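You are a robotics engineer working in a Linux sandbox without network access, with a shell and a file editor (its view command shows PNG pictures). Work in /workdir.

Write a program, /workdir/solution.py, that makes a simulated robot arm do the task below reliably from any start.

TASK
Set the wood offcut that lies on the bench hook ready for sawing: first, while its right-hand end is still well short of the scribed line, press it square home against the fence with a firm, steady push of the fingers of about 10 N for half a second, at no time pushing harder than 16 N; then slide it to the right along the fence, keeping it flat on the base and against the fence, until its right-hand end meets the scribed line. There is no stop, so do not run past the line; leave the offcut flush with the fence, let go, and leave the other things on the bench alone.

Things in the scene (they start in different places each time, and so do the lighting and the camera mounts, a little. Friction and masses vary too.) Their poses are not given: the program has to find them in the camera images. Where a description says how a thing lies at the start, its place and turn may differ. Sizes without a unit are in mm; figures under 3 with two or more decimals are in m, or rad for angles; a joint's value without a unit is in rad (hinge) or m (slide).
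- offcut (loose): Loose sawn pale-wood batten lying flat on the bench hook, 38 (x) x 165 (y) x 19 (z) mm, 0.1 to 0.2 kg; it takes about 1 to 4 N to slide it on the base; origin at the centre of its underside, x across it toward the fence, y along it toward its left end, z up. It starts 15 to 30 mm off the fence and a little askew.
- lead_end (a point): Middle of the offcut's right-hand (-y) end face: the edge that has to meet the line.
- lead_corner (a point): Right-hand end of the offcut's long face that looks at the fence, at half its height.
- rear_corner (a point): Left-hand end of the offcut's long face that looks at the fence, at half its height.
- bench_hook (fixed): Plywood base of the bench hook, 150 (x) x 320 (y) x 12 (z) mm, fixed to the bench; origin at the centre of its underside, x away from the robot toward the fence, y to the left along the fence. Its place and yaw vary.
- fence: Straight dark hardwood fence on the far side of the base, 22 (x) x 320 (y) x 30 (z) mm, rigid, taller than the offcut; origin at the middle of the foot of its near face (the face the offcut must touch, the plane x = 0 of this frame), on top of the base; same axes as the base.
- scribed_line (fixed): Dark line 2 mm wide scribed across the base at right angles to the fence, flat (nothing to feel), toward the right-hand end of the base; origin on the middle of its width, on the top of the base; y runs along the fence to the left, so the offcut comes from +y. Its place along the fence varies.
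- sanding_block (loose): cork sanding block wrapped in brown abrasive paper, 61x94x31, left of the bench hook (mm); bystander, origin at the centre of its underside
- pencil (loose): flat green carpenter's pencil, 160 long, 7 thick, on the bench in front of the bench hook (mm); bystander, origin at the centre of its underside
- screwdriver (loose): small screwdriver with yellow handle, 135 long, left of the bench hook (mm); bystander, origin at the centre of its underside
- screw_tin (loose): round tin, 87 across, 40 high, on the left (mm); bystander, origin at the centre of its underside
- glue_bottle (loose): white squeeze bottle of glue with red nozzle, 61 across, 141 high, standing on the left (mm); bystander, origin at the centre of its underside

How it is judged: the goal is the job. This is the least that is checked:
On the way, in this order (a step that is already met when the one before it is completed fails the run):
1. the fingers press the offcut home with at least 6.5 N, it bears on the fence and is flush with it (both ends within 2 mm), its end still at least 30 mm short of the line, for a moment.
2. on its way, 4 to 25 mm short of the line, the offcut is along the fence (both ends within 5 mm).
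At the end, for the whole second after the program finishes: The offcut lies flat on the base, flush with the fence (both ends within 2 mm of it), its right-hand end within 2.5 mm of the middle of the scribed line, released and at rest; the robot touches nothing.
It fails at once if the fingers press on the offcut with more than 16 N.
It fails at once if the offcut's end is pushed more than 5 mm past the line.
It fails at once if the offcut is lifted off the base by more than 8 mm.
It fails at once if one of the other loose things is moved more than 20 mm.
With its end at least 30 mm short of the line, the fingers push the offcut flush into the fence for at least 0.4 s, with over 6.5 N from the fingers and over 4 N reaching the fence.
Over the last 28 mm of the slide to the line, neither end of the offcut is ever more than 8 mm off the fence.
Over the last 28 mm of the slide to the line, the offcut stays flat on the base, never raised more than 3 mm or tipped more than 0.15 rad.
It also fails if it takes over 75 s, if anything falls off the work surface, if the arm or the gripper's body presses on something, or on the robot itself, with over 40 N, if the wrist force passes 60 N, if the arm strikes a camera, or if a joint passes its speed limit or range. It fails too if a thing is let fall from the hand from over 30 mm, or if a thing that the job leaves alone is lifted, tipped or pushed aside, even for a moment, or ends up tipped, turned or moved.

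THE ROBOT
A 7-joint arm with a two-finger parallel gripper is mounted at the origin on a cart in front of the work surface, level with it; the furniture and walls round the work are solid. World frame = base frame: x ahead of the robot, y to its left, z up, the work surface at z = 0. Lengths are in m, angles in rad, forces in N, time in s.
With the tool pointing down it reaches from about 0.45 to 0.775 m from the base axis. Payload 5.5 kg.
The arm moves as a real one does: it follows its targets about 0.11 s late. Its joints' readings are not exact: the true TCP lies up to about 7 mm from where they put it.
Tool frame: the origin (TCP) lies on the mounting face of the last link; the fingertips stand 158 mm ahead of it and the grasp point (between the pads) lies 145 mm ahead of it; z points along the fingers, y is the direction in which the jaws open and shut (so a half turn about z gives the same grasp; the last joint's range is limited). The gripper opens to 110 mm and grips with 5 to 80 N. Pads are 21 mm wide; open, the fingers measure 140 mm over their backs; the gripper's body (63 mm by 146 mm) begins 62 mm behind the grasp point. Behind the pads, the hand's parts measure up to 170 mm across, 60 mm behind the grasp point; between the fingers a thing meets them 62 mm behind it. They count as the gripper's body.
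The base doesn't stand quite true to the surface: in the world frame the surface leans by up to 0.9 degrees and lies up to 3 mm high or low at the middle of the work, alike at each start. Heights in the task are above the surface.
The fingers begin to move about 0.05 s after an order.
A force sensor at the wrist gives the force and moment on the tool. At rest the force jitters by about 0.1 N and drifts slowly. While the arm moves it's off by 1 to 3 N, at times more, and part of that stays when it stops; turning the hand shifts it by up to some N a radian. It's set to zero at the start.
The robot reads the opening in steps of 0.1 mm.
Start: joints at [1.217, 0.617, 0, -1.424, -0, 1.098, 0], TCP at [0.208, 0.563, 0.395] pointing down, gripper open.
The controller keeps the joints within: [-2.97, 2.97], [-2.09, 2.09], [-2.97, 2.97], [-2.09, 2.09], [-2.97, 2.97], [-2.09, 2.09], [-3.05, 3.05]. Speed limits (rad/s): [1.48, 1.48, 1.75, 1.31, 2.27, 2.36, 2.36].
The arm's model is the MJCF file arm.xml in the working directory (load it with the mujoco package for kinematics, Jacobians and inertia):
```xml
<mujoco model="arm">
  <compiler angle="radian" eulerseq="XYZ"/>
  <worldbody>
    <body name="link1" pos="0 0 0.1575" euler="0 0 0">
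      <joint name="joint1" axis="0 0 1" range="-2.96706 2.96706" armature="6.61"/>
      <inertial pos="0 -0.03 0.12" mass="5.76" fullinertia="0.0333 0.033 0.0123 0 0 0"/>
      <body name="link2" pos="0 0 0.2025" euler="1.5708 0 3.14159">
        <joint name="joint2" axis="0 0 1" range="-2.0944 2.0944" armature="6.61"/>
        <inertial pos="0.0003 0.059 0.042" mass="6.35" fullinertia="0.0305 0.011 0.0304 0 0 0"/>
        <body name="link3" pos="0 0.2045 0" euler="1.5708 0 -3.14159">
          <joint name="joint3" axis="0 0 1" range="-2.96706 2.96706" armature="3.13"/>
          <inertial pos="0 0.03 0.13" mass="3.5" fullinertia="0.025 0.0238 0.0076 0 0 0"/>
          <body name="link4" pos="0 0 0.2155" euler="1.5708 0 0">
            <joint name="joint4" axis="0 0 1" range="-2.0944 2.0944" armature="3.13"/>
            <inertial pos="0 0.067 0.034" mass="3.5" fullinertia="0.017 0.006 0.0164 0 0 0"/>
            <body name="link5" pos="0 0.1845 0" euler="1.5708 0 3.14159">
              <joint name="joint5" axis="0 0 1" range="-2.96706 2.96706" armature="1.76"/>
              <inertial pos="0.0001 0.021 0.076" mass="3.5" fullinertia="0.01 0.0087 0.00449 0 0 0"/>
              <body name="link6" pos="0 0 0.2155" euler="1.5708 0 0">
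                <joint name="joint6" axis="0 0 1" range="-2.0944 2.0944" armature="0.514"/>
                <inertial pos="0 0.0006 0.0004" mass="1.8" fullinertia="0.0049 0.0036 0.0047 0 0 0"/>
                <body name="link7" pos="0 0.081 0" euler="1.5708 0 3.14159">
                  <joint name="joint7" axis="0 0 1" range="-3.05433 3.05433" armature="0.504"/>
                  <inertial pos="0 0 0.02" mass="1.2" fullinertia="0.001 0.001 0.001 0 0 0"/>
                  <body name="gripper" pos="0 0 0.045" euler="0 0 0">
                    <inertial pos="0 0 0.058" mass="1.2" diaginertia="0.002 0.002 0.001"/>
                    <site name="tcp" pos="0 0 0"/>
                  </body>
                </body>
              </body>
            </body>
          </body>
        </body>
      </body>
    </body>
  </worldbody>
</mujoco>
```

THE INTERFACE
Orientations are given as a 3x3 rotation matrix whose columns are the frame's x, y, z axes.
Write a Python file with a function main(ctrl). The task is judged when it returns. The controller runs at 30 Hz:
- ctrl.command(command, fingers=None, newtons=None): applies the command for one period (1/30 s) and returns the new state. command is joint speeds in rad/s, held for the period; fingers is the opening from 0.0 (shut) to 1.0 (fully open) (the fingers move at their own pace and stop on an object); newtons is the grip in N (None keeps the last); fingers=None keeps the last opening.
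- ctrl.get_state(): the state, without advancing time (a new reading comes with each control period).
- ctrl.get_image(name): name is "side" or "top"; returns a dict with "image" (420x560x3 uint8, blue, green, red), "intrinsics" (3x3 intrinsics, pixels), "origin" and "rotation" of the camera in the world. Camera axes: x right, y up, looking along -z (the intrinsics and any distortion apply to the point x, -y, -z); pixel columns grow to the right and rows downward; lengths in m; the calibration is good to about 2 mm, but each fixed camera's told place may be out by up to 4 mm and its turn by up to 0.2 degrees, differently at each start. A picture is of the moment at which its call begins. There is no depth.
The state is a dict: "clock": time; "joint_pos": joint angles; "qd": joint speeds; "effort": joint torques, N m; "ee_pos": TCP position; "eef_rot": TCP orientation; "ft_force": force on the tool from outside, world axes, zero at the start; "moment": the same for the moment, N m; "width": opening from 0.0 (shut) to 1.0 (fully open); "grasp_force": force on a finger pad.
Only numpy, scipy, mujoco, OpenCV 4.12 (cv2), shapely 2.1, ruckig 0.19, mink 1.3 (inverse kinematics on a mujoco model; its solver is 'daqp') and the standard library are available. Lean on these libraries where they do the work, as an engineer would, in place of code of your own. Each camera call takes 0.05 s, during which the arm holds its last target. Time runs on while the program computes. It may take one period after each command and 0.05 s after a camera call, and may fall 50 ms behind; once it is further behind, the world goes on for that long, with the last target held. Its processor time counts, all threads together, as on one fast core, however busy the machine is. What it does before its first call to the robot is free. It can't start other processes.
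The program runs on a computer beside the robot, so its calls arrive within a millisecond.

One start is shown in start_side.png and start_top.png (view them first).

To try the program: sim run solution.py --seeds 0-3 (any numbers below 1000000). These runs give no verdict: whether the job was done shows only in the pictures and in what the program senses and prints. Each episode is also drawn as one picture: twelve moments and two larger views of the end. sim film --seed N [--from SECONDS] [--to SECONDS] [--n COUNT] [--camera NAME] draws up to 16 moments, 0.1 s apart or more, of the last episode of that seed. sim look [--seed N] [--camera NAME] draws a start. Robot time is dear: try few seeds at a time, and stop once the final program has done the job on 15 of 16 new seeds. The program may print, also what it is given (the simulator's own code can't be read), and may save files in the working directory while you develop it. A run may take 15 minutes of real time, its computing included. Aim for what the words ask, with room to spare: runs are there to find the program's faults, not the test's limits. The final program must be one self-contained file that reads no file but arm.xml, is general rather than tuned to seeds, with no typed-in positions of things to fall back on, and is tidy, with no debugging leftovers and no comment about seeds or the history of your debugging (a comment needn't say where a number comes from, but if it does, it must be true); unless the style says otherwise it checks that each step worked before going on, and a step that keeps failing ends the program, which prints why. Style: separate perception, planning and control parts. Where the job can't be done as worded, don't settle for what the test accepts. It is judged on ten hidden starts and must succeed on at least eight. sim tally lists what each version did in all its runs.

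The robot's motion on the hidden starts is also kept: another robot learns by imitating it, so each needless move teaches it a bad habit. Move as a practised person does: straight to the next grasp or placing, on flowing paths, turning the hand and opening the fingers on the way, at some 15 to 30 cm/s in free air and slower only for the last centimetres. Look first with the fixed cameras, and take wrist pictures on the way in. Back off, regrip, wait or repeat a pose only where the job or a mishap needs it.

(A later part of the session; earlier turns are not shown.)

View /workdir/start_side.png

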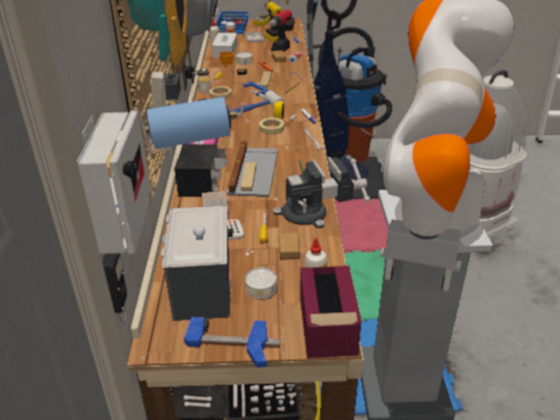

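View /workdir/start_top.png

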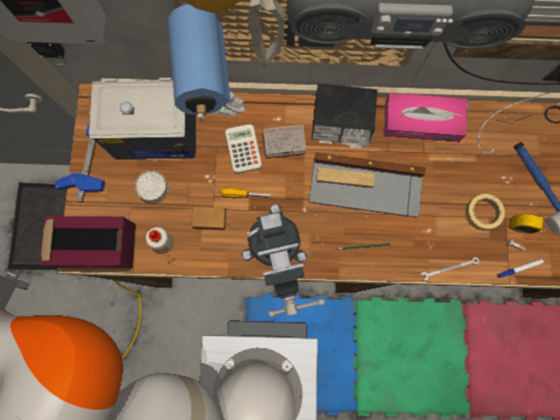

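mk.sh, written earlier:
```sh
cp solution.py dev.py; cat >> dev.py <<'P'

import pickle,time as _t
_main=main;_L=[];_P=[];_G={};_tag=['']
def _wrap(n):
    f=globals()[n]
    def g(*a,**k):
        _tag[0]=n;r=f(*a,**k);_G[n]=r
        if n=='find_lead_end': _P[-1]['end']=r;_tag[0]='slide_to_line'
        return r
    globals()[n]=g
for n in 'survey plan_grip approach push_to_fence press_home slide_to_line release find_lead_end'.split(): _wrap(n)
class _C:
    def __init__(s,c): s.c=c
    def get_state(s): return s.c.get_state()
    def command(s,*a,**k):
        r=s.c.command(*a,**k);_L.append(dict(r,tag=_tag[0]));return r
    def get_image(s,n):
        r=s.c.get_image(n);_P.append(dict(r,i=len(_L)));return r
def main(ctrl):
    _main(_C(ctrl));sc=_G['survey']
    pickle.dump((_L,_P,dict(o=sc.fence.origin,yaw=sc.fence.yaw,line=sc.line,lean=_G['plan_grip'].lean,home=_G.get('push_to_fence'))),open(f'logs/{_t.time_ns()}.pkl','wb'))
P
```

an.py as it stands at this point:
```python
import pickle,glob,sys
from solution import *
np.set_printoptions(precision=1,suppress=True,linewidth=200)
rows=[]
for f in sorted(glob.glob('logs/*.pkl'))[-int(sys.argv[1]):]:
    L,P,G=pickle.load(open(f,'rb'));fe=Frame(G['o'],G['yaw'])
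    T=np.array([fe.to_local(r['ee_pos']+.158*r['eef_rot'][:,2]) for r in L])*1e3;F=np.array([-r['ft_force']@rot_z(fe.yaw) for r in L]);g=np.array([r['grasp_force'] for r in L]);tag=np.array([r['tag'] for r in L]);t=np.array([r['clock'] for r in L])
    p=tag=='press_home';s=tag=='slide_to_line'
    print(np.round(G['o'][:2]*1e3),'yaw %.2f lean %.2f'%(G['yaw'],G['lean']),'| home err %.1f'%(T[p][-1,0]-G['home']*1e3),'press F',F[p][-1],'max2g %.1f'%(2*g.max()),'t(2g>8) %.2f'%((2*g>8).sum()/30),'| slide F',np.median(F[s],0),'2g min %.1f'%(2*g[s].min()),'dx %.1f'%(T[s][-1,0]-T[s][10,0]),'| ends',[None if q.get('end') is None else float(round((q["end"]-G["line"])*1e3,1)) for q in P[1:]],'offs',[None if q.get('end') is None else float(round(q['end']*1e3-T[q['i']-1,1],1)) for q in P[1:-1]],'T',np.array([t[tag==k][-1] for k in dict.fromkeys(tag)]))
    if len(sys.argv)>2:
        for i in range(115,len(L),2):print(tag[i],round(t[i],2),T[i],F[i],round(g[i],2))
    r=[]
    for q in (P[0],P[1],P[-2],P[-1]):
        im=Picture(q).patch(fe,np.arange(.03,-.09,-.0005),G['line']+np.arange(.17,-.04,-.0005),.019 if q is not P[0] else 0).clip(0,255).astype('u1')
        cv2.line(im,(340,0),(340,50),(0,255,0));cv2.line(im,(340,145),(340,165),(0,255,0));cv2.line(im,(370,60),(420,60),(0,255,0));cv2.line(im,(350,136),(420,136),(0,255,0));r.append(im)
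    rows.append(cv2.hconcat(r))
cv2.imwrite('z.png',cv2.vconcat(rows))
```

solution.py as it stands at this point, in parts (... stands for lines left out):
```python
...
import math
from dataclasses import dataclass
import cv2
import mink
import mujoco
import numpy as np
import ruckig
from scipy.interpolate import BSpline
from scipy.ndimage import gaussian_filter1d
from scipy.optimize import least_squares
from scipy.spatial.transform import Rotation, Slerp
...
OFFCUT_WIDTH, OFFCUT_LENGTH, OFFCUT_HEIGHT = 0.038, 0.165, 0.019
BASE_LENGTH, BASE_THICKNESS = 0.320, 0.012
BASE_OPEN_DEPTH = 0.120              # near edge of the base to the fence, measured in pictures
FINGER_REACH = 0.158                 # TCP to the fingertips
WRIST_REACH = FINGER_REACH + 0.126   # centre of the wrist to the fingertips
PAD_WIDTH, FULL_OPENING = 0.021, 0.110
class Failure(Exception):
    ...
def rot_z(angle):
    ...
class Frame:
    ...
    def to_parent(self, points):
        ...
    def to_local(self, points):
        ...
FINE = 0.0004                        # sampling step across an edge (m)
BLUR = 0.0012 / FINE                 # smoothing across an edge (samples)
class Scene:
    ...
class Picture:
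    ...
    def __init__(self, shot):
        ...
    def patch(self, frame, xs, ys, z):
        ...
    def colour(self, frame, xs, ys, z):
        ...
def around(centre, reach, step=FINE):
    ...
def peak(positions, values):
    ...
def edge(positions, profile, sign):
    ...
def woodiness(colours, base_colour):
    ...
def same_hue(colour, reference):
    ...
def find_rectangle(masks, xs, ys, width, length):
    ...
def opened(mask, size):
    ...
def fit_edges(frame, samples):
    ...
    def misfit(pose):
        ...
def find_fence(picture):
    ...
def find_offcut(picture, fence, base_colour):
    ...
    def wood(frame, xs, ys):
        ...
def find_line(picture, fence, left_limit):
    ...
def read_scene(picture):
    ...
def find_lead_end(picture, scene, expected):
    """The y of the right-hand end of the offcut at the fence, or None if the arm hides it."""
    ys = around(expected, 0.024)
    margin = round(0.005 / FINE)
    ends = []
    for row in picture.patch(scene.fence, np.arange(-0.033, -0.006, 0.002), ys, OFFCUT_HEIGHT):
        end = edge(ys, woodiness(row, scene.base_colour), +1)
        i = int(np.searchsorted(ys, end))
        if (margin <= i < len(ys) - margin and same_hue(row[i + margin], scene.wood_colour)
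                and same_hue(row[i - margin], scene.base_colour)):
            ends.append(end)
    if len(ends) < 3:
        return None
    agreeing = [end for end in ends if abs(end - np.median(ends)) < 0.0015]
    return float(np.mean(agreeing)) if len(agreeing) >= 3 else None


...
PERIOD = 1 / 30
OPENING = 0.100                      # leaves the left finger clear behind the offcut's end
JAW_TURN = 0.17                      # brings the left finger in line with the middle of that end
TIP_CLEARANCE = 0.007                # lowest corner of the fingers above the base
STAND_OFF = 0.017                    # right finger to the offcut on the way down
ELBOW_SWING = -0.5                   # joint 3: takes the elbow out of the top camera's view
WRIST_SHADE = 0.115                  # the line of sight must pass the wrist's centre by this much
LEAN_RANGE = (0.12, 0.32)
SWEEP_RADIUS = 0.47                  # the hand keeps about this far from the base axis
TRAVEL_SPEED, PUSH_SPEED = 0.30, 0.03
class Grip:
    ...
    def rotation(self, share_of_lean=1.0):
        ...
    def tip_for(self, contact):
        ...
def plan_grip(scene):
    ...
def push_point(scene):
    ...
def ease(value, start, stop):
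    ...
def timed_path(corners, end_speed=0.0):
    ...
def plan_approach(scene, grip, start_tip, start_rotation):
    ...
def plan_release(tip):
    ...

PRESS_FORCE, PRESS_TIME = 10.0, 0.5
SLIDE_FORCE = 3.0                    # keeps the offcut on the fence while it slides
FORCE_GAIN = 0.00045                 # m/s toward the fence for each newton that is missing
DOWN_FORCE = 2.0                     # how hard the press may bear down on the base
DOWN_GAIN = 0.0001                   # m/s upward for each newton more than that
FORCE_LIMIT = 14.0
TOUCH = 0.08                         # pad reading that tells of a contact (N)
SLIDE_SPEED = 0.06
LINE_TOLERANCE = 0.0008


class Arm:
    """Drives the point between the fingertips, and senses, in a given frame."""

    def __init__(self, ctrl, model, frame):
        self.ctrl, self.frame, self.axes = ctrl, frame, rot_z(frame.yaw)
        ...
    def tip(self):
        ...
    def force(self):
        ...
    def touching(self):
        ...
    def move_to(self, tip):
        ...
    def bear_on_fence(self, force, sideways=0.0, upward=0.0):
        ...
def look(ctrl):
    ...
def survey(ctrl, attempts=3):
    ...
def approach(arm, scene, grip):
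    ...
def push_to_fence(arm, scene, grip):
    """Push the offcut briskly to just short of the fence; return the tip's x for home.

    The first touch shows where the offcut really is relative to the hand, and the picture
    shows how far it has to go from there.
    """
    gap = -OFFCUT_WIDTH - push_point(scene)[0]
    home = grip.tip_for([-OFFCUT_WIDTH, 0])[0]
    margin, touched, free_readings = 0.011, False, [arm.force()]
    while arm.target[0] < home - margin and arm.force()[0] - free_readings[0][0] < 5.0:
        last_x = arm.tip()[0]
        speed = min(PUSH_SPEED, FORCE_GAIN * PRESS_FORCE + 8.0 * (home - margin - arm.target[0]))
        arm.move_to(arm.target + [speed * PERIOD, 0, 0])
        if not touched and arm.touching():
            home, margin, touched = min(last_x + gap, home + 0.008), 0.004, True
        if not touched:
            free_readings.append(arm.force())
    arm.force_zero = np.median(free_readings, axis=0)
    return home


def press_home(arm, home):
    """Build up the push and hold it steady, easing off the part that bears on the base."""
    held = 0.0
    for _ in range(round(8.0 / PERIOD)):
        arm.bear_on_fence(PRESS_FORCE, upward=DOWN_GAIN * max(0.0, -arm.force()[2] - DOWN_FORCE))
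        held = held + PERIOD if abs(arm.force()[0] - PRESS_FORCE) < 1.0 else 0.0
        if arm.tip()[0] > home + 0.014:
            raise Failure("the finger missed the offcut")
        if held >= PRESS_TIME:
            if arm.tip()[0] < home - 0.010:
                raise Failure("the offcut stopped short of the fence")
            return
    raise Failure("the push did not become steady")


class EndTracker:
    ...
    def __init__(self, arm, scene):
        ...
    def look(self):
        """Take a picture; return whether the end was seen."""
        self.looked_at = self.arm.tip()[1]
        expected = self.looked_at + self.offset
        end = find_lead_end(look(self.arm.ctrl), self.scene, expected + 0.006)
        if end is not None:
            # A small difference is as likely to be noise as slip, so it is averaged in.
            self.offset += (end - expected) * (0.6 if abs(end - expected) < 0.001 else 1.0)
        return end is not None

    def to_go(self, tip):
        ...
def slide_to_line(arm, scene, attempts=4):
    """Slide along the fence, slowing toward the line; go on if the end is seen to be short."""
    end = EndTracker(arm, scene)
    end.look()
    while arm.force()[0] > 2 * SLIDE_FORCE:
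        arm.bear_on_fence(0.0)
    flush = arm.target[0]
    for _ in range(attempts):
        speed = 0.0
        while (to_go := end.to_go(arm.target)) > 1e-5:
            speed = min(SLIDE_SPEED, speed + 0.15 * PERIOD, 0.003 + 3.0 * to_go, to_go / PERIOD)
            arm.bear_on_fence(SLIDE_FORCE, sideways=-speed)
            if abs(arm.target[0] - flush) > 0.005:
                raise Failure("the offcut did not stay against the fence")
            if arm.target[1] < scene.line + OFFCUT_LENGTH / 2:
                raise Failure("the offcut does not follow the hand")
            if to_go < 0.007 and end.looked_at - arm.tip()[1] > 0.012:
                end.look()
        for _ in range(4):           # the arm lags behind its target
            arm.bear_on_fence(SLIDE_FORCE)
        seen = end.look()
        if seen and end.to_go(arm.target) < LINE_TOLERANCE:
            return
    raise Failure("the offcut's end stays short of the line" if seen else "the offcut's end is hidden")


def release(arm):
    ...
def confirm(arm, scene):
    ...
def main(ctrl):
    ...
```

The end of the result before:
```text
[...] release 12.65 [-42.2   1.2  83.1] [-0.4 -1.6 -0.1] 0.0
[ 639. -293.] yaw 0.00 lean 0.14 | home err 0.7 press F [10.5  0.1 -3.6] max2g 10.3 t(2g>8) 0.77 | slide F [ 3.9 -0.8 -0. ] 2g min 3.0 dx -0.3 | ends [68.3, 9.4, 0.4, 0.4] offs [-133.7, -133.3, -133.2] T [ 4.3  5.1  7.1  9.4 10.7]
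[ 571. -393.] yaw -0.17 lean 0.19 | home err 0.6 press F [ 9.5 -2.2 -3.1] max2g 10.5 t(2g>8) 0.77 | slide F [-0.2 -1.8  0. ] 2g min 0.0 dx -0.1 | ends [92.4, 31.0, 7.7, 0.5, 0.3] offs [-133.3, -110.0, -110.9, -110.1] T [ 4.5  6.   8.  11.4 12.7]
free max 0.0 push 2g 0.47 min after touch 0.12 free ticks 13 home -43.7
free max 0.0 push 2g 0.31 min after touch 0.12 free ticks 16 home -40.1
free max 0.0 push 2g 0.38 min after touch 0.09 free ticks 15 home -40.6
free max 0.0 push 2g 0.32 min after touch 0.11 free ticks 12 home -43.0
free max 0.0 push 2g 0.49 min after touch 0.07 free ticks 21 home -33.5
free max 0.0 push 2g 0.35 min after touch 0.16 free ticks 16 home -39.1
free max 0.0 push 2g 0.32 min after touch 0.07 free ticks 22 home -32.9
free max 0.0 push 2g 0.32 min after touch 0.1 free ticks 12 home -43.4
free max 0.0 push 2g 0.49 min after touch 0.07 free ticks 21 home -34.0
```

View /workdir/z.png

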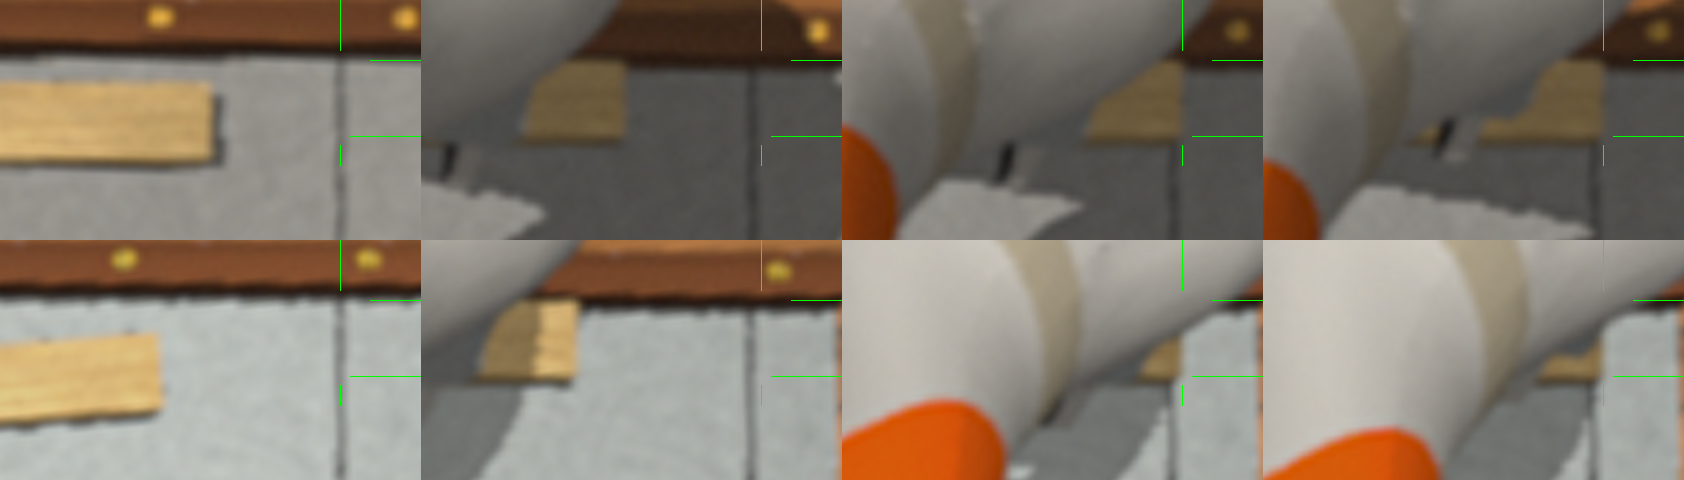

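```bash
cd /workdir; python - <<'E'
s=open('solution.py').read()
a=s.index("    gap = -OFFCUT_WIDTH - push_point");b=s.index("def press_home")
s=s[:a]+'''    gap = -OFFCUT_WIDTH - push_point(scene)[0]
    home = grip.tip_for([-OFFCUT_WIDTH, 0])[0]
    touched, free_readings = False, [arm.force()]
    while arm.force()[0] - free_readings[0][0] < PRESS_FORCE / 2:
        to_go = home - CREEP_ZONE - arm.target[0]
        if touched and to_go <= 0:
            break
        if to_go < -0.015:
            raise Failure("the finger missed the offcut")
        last_x = arm.tip()[0]
        speed = min(PUSH_SPEED, FORCE_GAIN * PRESS_FORCE + 8.0 * max(to_go, 0.0))
        arm.move_to(arm.target + [speed * PERIOD, 0, 0])
        if not touched and arm.touching():
            home, touched = last_x + gap, True
        if not touched:
            free_readings.append(arm.force())
    arm.force_zero = np.median(free_readings, axis=0)
    return home


'''+s[b:]
s=s.replace('''        if arm.tip()[0] > home + 0.014:
            raise Failure("the finger missed the offcut")''','''        if arm.tip()[0] > home + 0.010:
            raise Failure("the push did not meet the fence")''')
s=s.replace("home - 0.010:","home - 0.006:")
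s=s.replace("TOUCH = 0.08 ","TOUCH = 0.05 ")
s=s.replace("SLIDE_SPEED = 0.06\n","CREEP_ZONE = 0.004                   # the last stretch to the fence is under force control\nSLIDE_SPEED = 0.06\n")
s=s.replace("around(expected, 0.024)","around(expected, 0.028)")
s=s.replace('''        end = find_lead_end(look(self.arm.ctrl), self.scene, expected + 0.006)''','''        # Slip can only leave the offcut behind, so the search reaches further to the left.
        end = find_lead_end(look(self.arm.ctrl), self.scene, expected + 0.010)''')
open('solution.py','w').write(s)
E
sim run solution.py --seeds 100-107
```

```text
seed 100: ran (12.35 s)
  peaks (forces smoothed over 0.04 s; joint_speed as a share of its limit): {'wrist_N': 10.25, 'joint_speed': 0.43}
  printed:
    Done: the offcut's end lies +0.1 mm from the line (+ is short).
seed 101: ran (12.72 s)
  peaks (forces smoothed over 0.04 s; joint_speed as a share of its limit): {'wrist_N': 10.37, 'joint_speed': 0.49}
  printed:
    Done: the offcut's end lies +0.9 mm from the line (+ is short).
seed 102: ran (12.72 s)
  peaks (forces smoothed over 0.04 s; joint_speed as a share of its limit): {'wrist_N': 10.2, 'joint_speed': 0.46}
  printed:
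    Done: the offcut's end lies +0.4 mm from the line (+ is short).
seed 103: ran (12.98 s)
  peaks (forces smoothed over 0.04 s; joint_speed as a share of its limit): {'wrist_N': 10.14, 'joint_speed': 0.48}
  printed:
    Done: the offcut's end lies +1.5 mm from the line (+ is short).
seed 104: ran (12.82 s)
  peaks (forces smoothed over 0.04 s; joint_speed as a share of its limit): {'wrist_N': 10.37, 'joint_speed': 0.42}
  printed:
    Done: the offcut's end lies +0.6 mm from the line (+ is short).
seed 105: ran (12.92 s)
  peaks (forces smoothed over 0.04 s; joint_speed as a share of its limit): {'wrist_N': 10.07, 'joint_speed': 0.48}
  printed:
    Done: the offcut's end lies +0.5 mm from the line (+ is short).
seed 106: ran (13.15 s)
  peaks (forces smoothed over 0.04 s; joint_speed as a share of its limit): {'wrist_N': 10.26, 'joint_speed': 0.49}
  printed:
    Done: the offcut's end lies +0.8 mm from the line (+ is short).
seed 107: ran (12.62 s)
  peaks (forces smoothed over 0.04 s; joint_speed as a share of its limit): {'wrist_N': 10.02, 'joint_speed': 0.47}
  printed:
    Done: the offcut's end lies +0.8 mm from the line (+ is short).
seed 100 drawn, picture: /workdir/pics/film_35_100.png
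seed 101 drawn, picture: /workdir/pics/film_35_101.png
seed 102 drawn, picture: /workdir/pics/film_35_102.png
seed 103 drawn, picture: /workdir/pics/film_35_103.png
seed 104 drawn, picture: /workdir/pics/film_35_104.png
seed 105 drawn, picture: /workdir/pics/film_35_105.png
seed 106 drawn, picture: /workdir/pics/film_35_106.png
seed 107 drawn, picture: /workdir/pics/film_35_107.png
8 run
```

```bash
cd /workdir; sh mk.sh; sim run dev.py --seeds 103 | grep Done; python an.py 1; python - <<'E'
import pickle,glob
from solution import *
np.set_printoptions(precision=1,suppress=True,linewidth=200)
for f in sorted(glob.glob('logs/*.pkl'))[-4:]:
    L,P,G=pickle.load(open(f,'rb'));sc=read_scene(Picture(P[0]));print()
    for q in P[1:]:
        ys=around(q['end'],.008)
        print(round((q['end']-sc.line)*1e3,1),np.array([edge(ys,woodiness(r,sc.base_colour),1)-q['end'] for r in Picture(q).patch(sc.fence,np.arange(-.033,-.006,.002),ys,.019)])*1e3)
E
```

View /workdir/z.png

```text
    Done: the offcut's end lies +1.5 mm from the line (+ is short).
[ 571. -317.] yaw 0.14 lean 0.26 | home err 1.1 press F [10.4  0.7 -2.1] max2g 10.1 t(2g>8) 0.80 | slide F [ 4.1 -0.8 -0.8] 2g min 3.1 dx -0.5 | ends [100.3, 9.8, 0.8, 1.5] offs [-134.1, -133.3, -132.8] T [ 4.3  5.3  7.4 10.3 11.6]

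74.1 [ 0.2  0.2  0.1 -0.1 -0.1  0.  -0.   0.   0.1  0.2  0.2  0.1 -0.4 -0.8]
9.8 [-0.4 -0.  -0.   0.3  0.5  0.3  0.1 -0.  -0.  -0.2 -0.2 -0.2 -0.1  0.1]
-0.1 [-0.  -0.2 -0.2  0.  -0.2 -0.4 -0.   0.2  0.3  0.3  0.2  0.2 -0.1 -0.2]
-0.2 [ 0.3 -0.1 -0.3 -0.2 -0.3 -0.3  0.1  0.2  0.3  0.3  0.2  0.2 -0.1 -0.3]

68.3 [ 0.2 -0.4 -0.4 -0.1 -0.1 -0.1  0.  -0.2 -0.   0.3  0.6  0.6  0.2 -0.6]
9.4 [-0.3  0.2  0.6  0.4  0.5  0.5  0.5  0.1 -0.3 -0.3 -0.3 -0.4 -0.6 -0.7]
0.4 [-0.  -0.1  0.1  0.3  0.3  0.3  0.2  0.2  0.1  0.1 -0.2 -0.4 -0.2 -0.6]
0.4 [-0.2 -0.4 -0.3  0.1  0.3  0.3  0.2  0.3  0.3 -0.  -0.3 -0.3  0.1 -0. ]

92.4 [-0.2 -0.1  0.1  0.   0.   0.1  0.3  0.4  0.3  0.1 -0.  -0.1 -0.3 -0.7]
31.0 [-0.1 -0.   0.1  0.1  0.  -0.1 -0.   0.2  0.1 -0.3 -1.2 -0.3 -0.5 -3.9]
7.7 [-0.3 -0.1  0.2  0.1 -0.  -0.  -0.   0.1  0.2 -0.7 -2.5 -3.6  6.8 -7.3]
0.5 [ 0.1  0.1  0.   0.   0.1  0.1 -0.1 -0.4 -0.6 -0.9 -3.1 -2.9 -4.8 -5. ]
0.3 [ 0.4  0.3  0.1 -0.1 -0.2 -0.5 -0.7 -0.8 -0.5 -0.6 -2.8  3.4 -6.5 -5.3]

100.3 [ 0.5  0.3  0.1  0.1  0.4  0.3  0.3  0.3  0.1 -0.1 -0.4 -0.6 -0.8 -0.7]
9.8 [ 0.3  0.3  0.4  0.1  0.1  0.1 -0.1  0.1  0.2  0.1 -0.1 -0.5 -1.1 -1.4]
0.8 [ 0.3  0.3  0.4  0.4  0.3  0.3  0.3 -0.  -0.2 -0.3 -0.3 -0.4 -0.5 -0.6]
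1.5 [-0.5 -0.   0.5  0.6  0.5  0.3  0.  -0.2 -0.1 -0.1 -0.3 -0.2 -0.2 -0.4]
```

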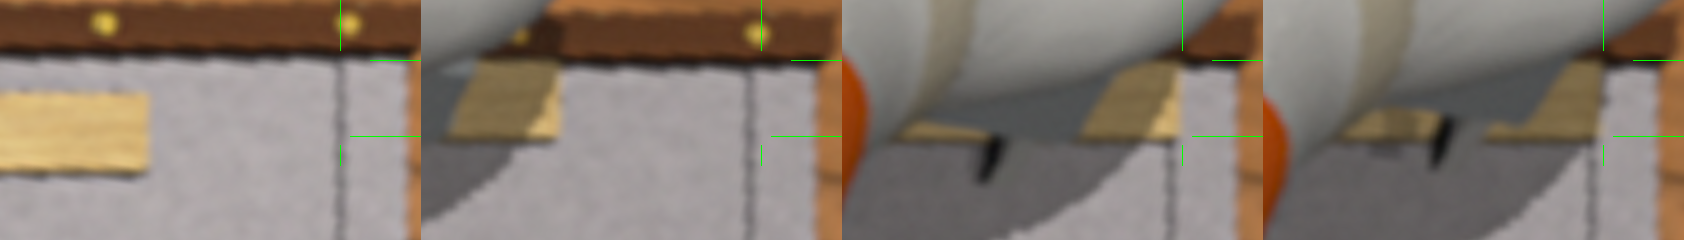

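```bash
cd /workdir; python - <<'E'
s=open('solution.py').read()
s=s.replace("LINE_TOLERANCE = 0.0008\n","TRAIL = 0.0005                       # what the offcut loses on the hand over the last stretch\nLINE_TOLERANCE = 0.001\n")
s=s.replace("(to_go := end.to_go(arm.target)) > 1e-5","(to_go := end.to_go(arm.target) + TRAIL) > 1e-5")
open('solution.py','w').write(s)
E
sim run solution.py --seeds 200-207 | grep -v -e printed -e drawn;sim run solution.py --seeds 208-215 | grep -v -e printed -e drawn; python - <<'E'
import cv2,glob
ims=[]
for s in range(200,216):
    im=cv2.imread(glob.glob(f'pics/film_*_{s}.png')[0]);ims.append(cv2.resize(im[790:980,290:520],None,fx=2,fy=2,interpolation=cv2.INTER_CUBIC))
cv2.imwrite('z.png',cv2.vconcat([cv2.hconcat(ims[i:i+4]) for i in range(0,16,4)]))
E
```

View /workdir/z.png

```text
seed 200: ran (12.85 s)
  peaks (forces smoothed over 0.04 s; joint_speed as a share of its limit): {'wrist_N': 10.43, 'joint_speed': 0.51}
    Done: the offcut's end lies -0.1 mm from the line (+ is short).
seed 201: ran (12.68 s)
  peaks (forces smoothed over 0.04 s; joint_speed as a share of its limit): {'wrist_N': 10.52, 'joint_speed': 0.46}
    Done: the offcut's end lies +0.5 mm from the line (+ is short).
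seed 202: ran (12.45 s)
  peaks (forces smoothed over 0.04 s; joint_speed as a share of its limit): {'wrist_N': 10.64, 'joint_speed': 0.56}
    Done: the offcut's end lies +0.1 mm from the line (+ is short).
seed 203: ran (12.88 s)
  peaks (forces smoothed over 0.04 s; joint_speed as a share of its limit): {'wrist_N': 10.06, 'joint_speed': 0.48}
    Done: the offcut's end lies +0.3 mm from the line (+ is short).
seed 204: ran (13.32 s)
  peaks (forces smoothed over 0.04 s; joint_speed as a share of its limit): {'wrist_N': 10.44, 'joint_speed': 0.45}
    Done: the offcut's end lies -0.3 mm from the line (+ is short).
seed 205: ran (13.75 s)
  peaks (forces smoothed over 0.04 s; joint_speed as a share of its limit): {'wrist_N': 10.05, 'joint_speed': 0.47}
    Done: the offcut's end lies +0.4 mm from the line (+ is short).
seed 206: ran (13.08 s)
  peaks (forces smoothed over 0.04 s; joint_speed as a share of its limit): {'wrist_N': 9.98, 'joint_speed': 0.51}
    Done: the offcut's end lies +0.1 mm from the line (+ is short).
seed 207: ran (13.18 s)
  peaks (forces smoothed over 0.04 s; joint_speed as a share of its limit): {'wrist_N': 10.37, 'joint_speed': 0.51}
    Done: the offcut's end lies +0.3 mm from the line (+ is short).
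8 run
seed 208: ran (12.22 s)
  peaks (forces smoothed over 0.04 s; joint_speed as a share of its limit): {'wrist_N': 10.33, 'joint_speed': 0.51}
    Done: the offcut's end lies -0.0 mm from the line (+ is short).
seed 209: ran (12.32 s)
  peaks (forces smoothed over 0.04 s; joint_speed as a share of its limit): {'wrist_N': 10.78, 'joint_speed': 0.52}
    Done: the offcut's end lies -0.0 mm from the line (+ is short).
seed 210: ran (13.05 s)
  peaks (forces smoothed over 0.04 s; joint_speed as a share of its limit): {'wrist_N': 10.29, 'joint_speed': 0.51}
    Done: the offcut's end lies +0.3 mm from the line (+ is short).
seed 211: ran (12.35 s)
  peaks (forces smoothed over 0.04 s; joint_speed as a share of its limit): {'wrist_N': 10.2, 'joint_speed': 0.45}
    Done: the offcut's end lies -0.1 mm from the line (+ is short).
seed 212: ran (12.85 s)
  peaks (forces smoothed over 0.04 s; joint_speed as a share of its limit): {'wrist_N': 10.06, 'joint_speed': 0.5}
    Done: the offcut's end lies +0.0 mm from the line (+ is short).
seed 213: ran (12.75 s)
  peaks (forces smoothed over 0.04 s; joint_speed as a share of its limit): {'wrist_N': 10.33, 'joint_speed': 0.46}
    Done: the offcut's end lies +0.2 mm from the line (+ is short).
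seed 214: ran (12.75 s)
  peaks (forces smoothed over 0.04 s; joint_speed as a share of its limit): {'wrist_N': 10.39, 'joint_speed': 0.52}
    Done: the offcut's end lies +0.4 mm from the line (+ is short).
seed 215: ran (13.12 s)
  peaks (forces smoothed over 0.04 s; joint_speed as a share of its limit): {'wrist_N': 10.13, 'joint_speed': 0.52}
    Done: the offcut's end lies +0.6 mm from the line (+ is short).
8 run
```

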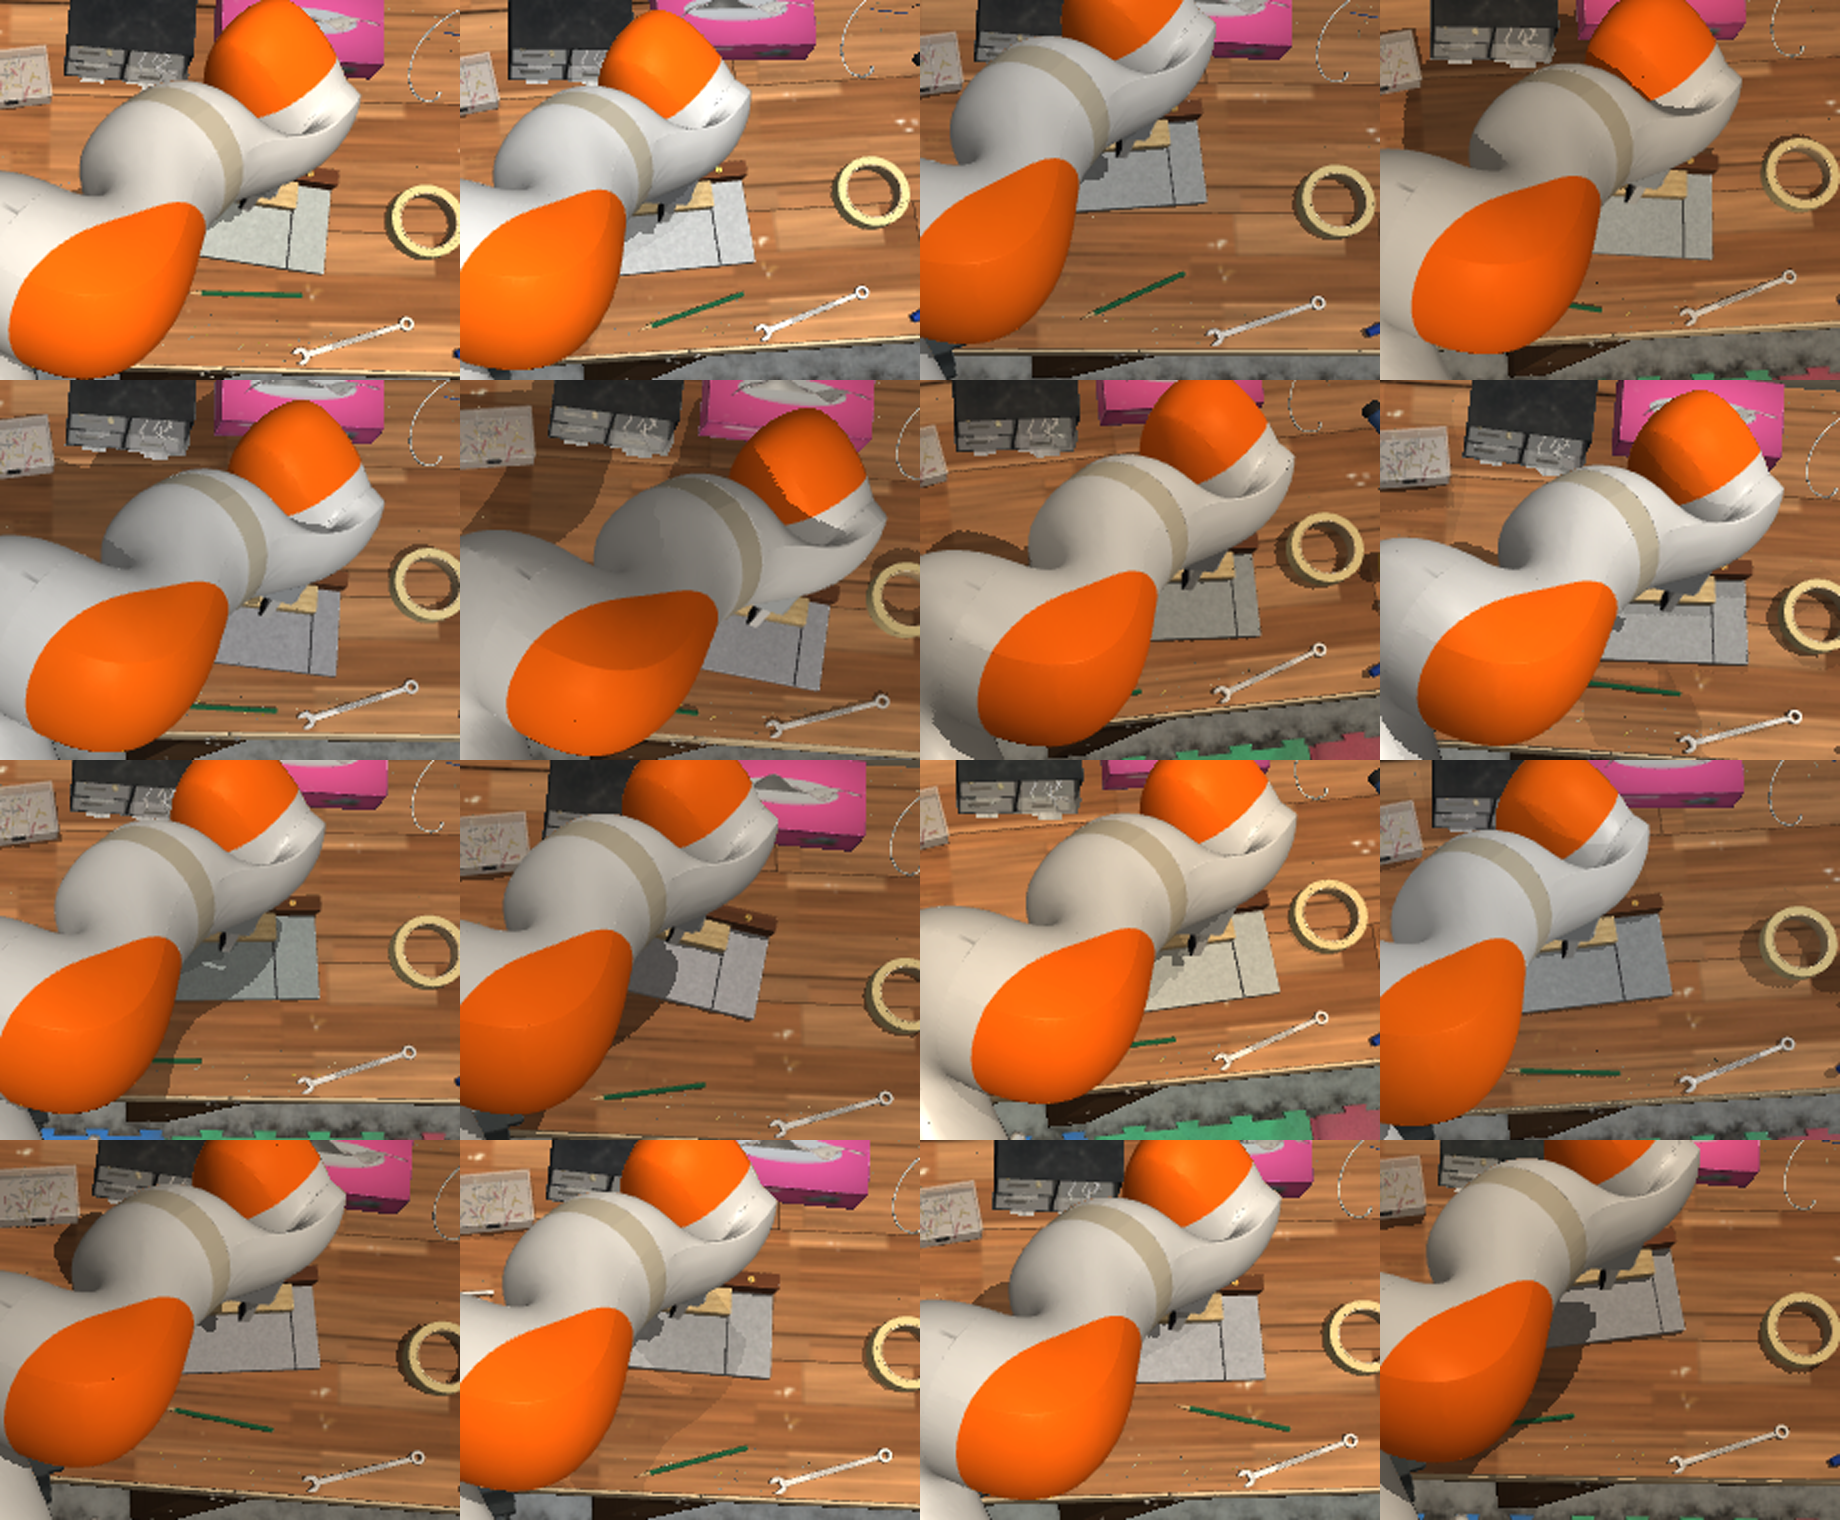

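```bash
cd /workdir; python - <<'E'
import cv2,glob
ims=[]
for s in range(200,216):
    im=cv2.imread(glob.glob(f'pics/film_*_{s}.png')[0]);ims.append(cv2.resize(im[820:920,840:950],None,fx=4,fy=4,interpolation=cv2.INTER_CUBIC))
cv2.imwrite('z.png',cv2.vconcat([cv2.hconcat(ims[i:i+4]) for i in range(0,16,4)]))
E
sed -n '/--- control/,$p' solution.py; sim tally solution.py | tail -8; rm -rf data logs log.pkl dev.py exp*.py grab.py perc.py t*.py v.py pl.py an.py off.py mk.sh z2.png __pycache__
```

View /workdir/z.png

```text
# --------------------------------------------------------------------------- control

PRESS_FORCE, PRESS_TIME = 10.0, 0.5
SLIDE_FORCE = 3.0                    # keeps the offcut on the fence while it slides
FORCE_GAIN = 0.00045                 # m/s toward the fence for each newton that is missing
DOWN_FORCE = 2.0                     # how hard the press may bear down on the base
DOWN_GAIN = 0.0001                   # m/s upward for each newton more than that
FORCE_LIMIT = 14.0
TOUCH = 0.05                         # pad reading that tells of a contact (N)
CREEP_ZONE = 0.004                   # the last stretch to the fence is under force control
SLIDE_SPEED = 0.06
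TRAIL = 0.0005                       # what the offcut loses on the hand over the last stretch
LINE_TOLERANCE = 0.001


class Arm:
    """Drives the point between the fingertips, and senses, in a given frame."""

    def __init__(self, ctrl, model, frame):
        self.ctrl, self.frame, self.axes = ctrl, frame, rot_z(frame.yaw)
        self.state = ctrl.get_state()
        self.joints = mink.Configuration(model, np.array(self.state["joint_pos"]))
        self.hand_task = mink.FrameTask("tcp", "site", position_cost=1.0, orientation_cost=1.0)
        self.elbow_task = mink.PostureTask(model, cost=[0, 0, 0.1, 0, 0, 0, 0])
        self.limits = [mink.ConfigurationLimit(model, min_distance_from_limits=0.02)]
        self.target = self.tip()
        self.rotation = self.axes.T @ self.state["eef_rot"]
        self.swing = self.state["joint_pos"][2]
        self.force_zero = np.zeros(3)

    def tip(self):
        return self.frame.to_local(self.state["ee_pos"] + FINGER_REACH * self.state["eef_rot"][:, 2])

    def force(self):
        """The force that the hand exerts."""
        return -self.state["ft_force"] @ self.axes - self.force_zero

    def touching(self):
        return self.state["grasp_force"] > TOUCH

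    def move_to(self, tip):
        """Send the tip toward a point for one period."""
        self.target = np.array(tip)
        rotation = self.axes @ self.rotation
        tcp = self.frame.to_parent(tip) - FINGER_REACH * rotation[:, 2]
        self.hand_task.set_target(mink.SE3.from_rotation_and_translation(mink.SO3.from_matrix(rotation), tcp))
        self.elbow_task.set_target(np.array([0, 0, self.swing, 0, 0, 0, 0]))
        before = self.joints.q
        for _ in range(3):
            speeds = mink.solve_ik(self.joints, [self.hand_task, self.elbow_task], PERIOD, "daqp",
                                   damping=1e-6, limits=self.limits)
            self.joints.integrate_inplace(speeds, PERIOD)
        speeds = (self.joints.q - before) / PERIOD
        if np.abs(speeds).max() > 1.25:
            self.joints.update(before)
            raise Failure("the arm cannot follow the planned path")
        self.state = self.ctrl.command(speeds, fingers=OPENING / FULL_OPENING)

    def bear_on_fence(self, force, sideways=0.0, upward=0.0):
        """One period of force control toward the fence, with given speeds in the other directions."""
        if np.linalg.norm(self.force()) > FORCE_LIMIT:
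            raise Failure("the offcut resists too much")
        forward = FORCE_GAIN * (force - self.force()[0])
        self.move_to(self.target + PERIOD * np.array([forward, sideways, upward]))


def look(ctrl):
    return Picture(ctrl.get_image("top"))


def survey(ctrl, attempts=3):
    for attempt in range(attempts):
        try:
            return read_scene(look(ctrl))
        except Failure:
            if attempt == attempts - 1:
                raise


def approach(arm, scene, grip):
    for tip, arm.rotation, arm.swing in plan_approach(scene, grip, arm.target, arm.rotation):
        arm.move_to(tip)
        if arm.state["grasp_force"] > 1.5 or np.linalg.norm(arm.force()) > 15:
            raise Failure("the hand met something on its way to the offcut")


def push_to_fence(arm, scene, grip):
    """Push the offcut briskly to just short of the fence; return the tip's x for home.

    The first touch shows where the offcut really is relative to the hand, and the picture
    shows how far it has to go from there.
    """
    gap = -OFFCUT_WIDTH - push_point(scene)[0]
    home = grip.tip_for([-OFFCUT_WIDTH, 0])[0]
    touched, free_readings = False, [arm.force()]
    while arm.force()[0] - free_readings[0][0] < PRESS_FORCE / 2:
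        to_go = home - CREEP_ZONE - arm.target[0]
        if touched and to_go <= 0:
            break
        if to_go < -0.015:
            raise Failure("the finger missed the offcut")
        last_x = arm.tip()[0]
        speed = min(PUSH_SPEED, FORCE_GAIN * PRESS_FORCE + 8.0 * max(to_go, 0.0))
        arm.move_to(arm.target + [speed * PERIOD, 0, 0])
        if not touched and arm.touching():
            home, touched = last_x + gap, True
        if not touched:
            free_readings.append(arm.force())
    arm.force_zero = np.median(free_readings, axis=0)
    return home


def press_home(arm, home):
    """Build up the push and hold it steady, easing off the part that bears on the base."""
    held = 0.0
    for _ in range(round(8.0 / PERIOD)):
        arm.bear_on_fence(PRESS_FORCE, upward=DOWN_GAIN * max(0.0, -arm.force()[2] - DOWN_FORCE))
        held = held + PERIOD if abs(arm.force()[0] - PRESS_FORCE) < 1.0 else 0.0
        if arm.tip()[0] > home + 0.010:
            raise Failure("the push did not meet the fence")
        if held >= PRESS_TIME:
            if arm.tip()[0] < home - 0.006:
                raise Failure("the offcut stopped short of the fence")
            return
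    raise Failure("the push did not become steady")


class EndTracker:
    """Follows the offcut's right-hand end: by sight now and then, with the hand in between."""

    def __init__(self, arm, scene):
        self.arm, self.scene = arm, scene
        self.offset = scene.offcut.origin[1] - OFFCUT_LENGTH / 2 - arm.tip()[1]
        self.looked_at = arm.tip()[1]

    def look(self):
        """Take a picture; return whether the end was seen."""
        self.looked_at = self.arm.tip()[1]
        expected = self.looked_at + self.offset
        # Slip can only leave the offcut behind, so the search reaches further to the left.
        end = find_lead_end(look(self.arm.ctrl), self.scene, expected + 0.010)
        if end is not None:
            # A small difference is as likely to be noise as slip, so it is averaged in.
            self.offset += (end - expected) * (0.6 if abs(end - expected) < 0.001 else 1.0)
        return end is not None

    def to_go(self, tip):
        """How far short of the line the end is with the fingertips at tip."""
        return tip[1] + self.offset - self.scene.line


def slide_to_line(arm, scene, attempts=4):
    """Slide along the fence, slowing toward the line; go on if the end is seen to be short."""
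    end = EndTracker(arm, scene)
    end.look()
    while arm.force()[0] > 2 * SLIDE_FORCE:
        arm.bear_on_fence(0.0)
    flush = arm.target[0]
    for _ in range(attempts):
        speed = 0.0
        while (to_go := end.to_go(arm.target) + TRAIL) > 1e-5:
            speed = min(SLIDE_SPEED, speed + 0.15 * PERIOD, 0.003 + 3.0 * to_go, to_go / PERIOD)
            arm.bear_on_fence(SLIDE_FORCE, sideways=-speed)
            if abs(arm.target[0] - flush) > 0.005:
                raise Failure("the offcut did not stay against the fence")
            if arm.target[1] < scene.line + OFFCUT_LENGTH / 2:
                raise Failure("the offcut does not follow the hand")
            if to_go < 0.007 and end.looked_at - arm.tip()[1] > 0.012:
                end.look()
        for _ in range(4):           # the arm lags behind its target
            arm.bear_on_fence(SLIDE_FORCE)
        seen = end.look()
        if seen and end.to_go(arm.target) < LINE_TOLERANCE:
            return
    raise Failure("the offcut's end stays short of the line" if seen else "the offcut's end is hidden")


def release(arm):
    for tip, _ in plan_release(arm.target):
        arm.move_to(tip)
    for _ in range(4):
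        arm.move_to(arm.target)


def confirm(arm, scene):
    if arm.touching():
        raise Failure("the fingers still touch something")
    end = find_lead_end(look(arm.ctrl), scene, scene.line)
    if end is None:
        print("Done: the end was at the line on letting go; the arm hides it now.")
    elif abs(end - scene.line) > 0.0025:
        raise Failure(f"the offcut's end lies {1000 * (end - scene.line):+.1f} mm from the line")
    else:
        print(f"Done: the offcut's end lies {1000 * (end - scene.line):+.1f} mm from the line (+ is short).")


def main(ctrl):
    model = mujoco.MjModel.from_xml_path("arm.xml")
    try:
        scene = survey(ctrl)
        grip = plan_grip(scene)
        arm = Arm(ctrl, model, scene.fence)
        try:
            approach(arm, scene, grip)
            press_home(arm, push_to_fence(arm, scene, grip))
            slide_to_line(arm, scene)
        finally:
            release(arm)
        confirm(arm, scene)
    except Failure as failure:
        print(f"Stopped: {failure}.")
version 4, exp2.py: 5 runs, on seeds 1-5; peak wrist force 7 N, highest fall 0 mm, largest shift of a thing to be left alone 0 mm
version 5, dev.py: 1 runs, on seeds 6; peak wrist force 10 N, highest fall 0 mm, largest shift of a thing to be left alone 0 mm
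version 6, dev.py: 6 runs, on seeds 1-4,10-11; peak wrist force 11 N, highest fall 0 mm, largest shift of a thing to be left alone 0 mm
version 7, dev.py: 1 runs, on seeds 2; peak wrist force 11 N, highest fall 0 mm, largest shift of a thing to be left alone 0 mm
version 8, dev.py: 1 runs, on seeds 4; peak wrist force 10 N, highest fall 0 mm, largest shift of a thing to be left alone 0 mm
version 9, solution.py: 8 runs, on seeds 100-107; peak wrist force 10 N, highest fall 0 mm, largest shift of a thing to be left alone 0 mm
version 10, dev.py: 1 runs, on seeds 103; peak wrist force 10 N, highest fall 0 mm, largest shift of a thing to be left alone 0 mm
version 11, solution.py as it stands: 16 runs, on seeds 200-215; peak wrist force 11 N, highest fall 0 mm, largest shift of a thing to be left alone 0 mm
```

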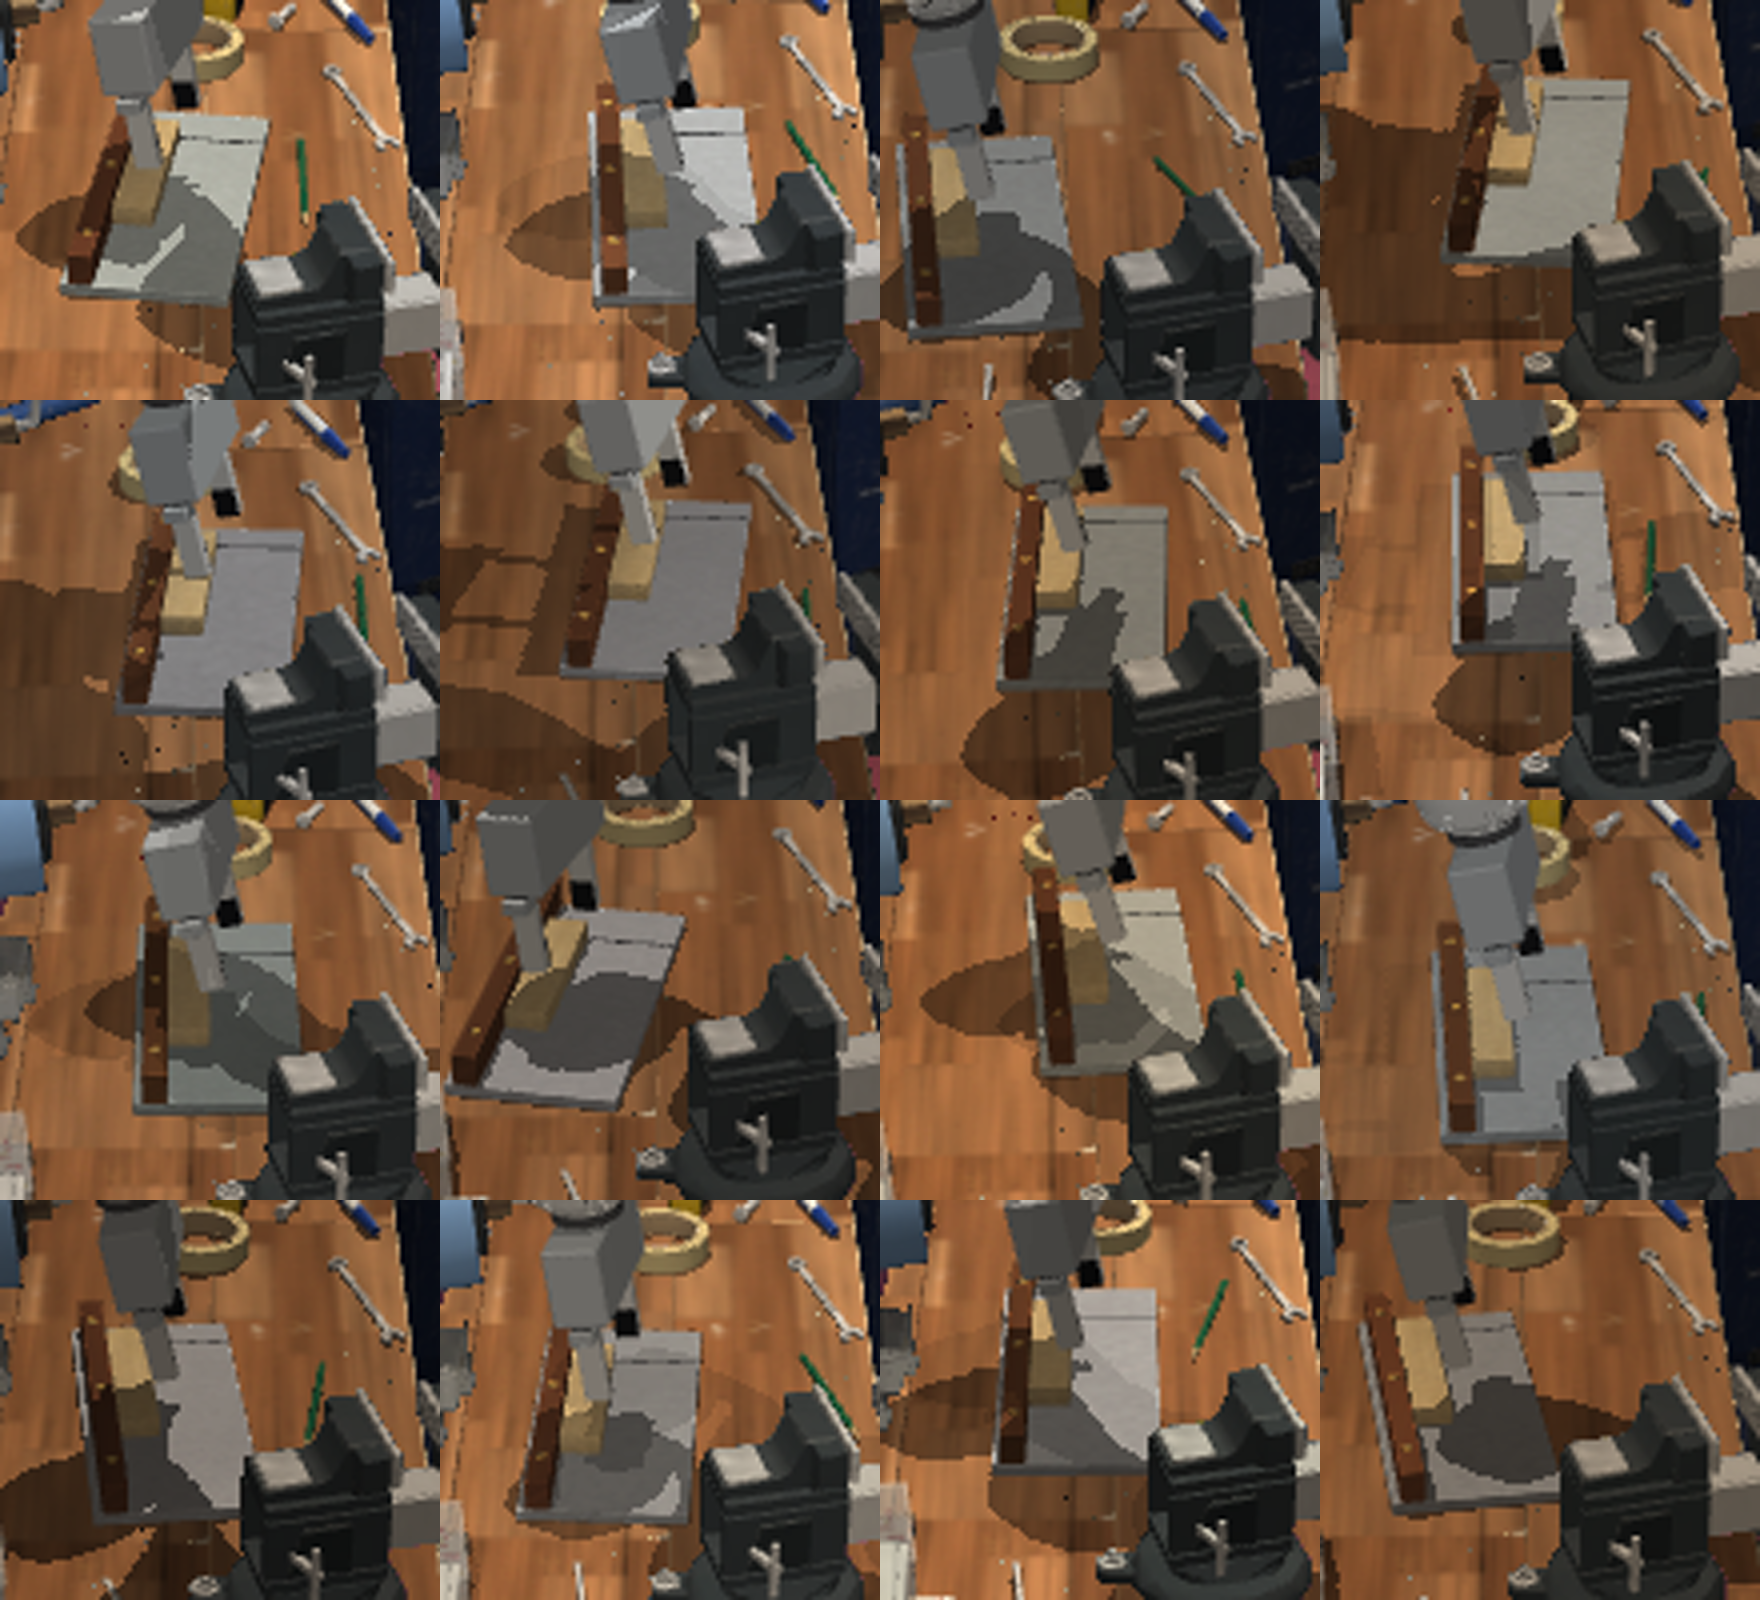

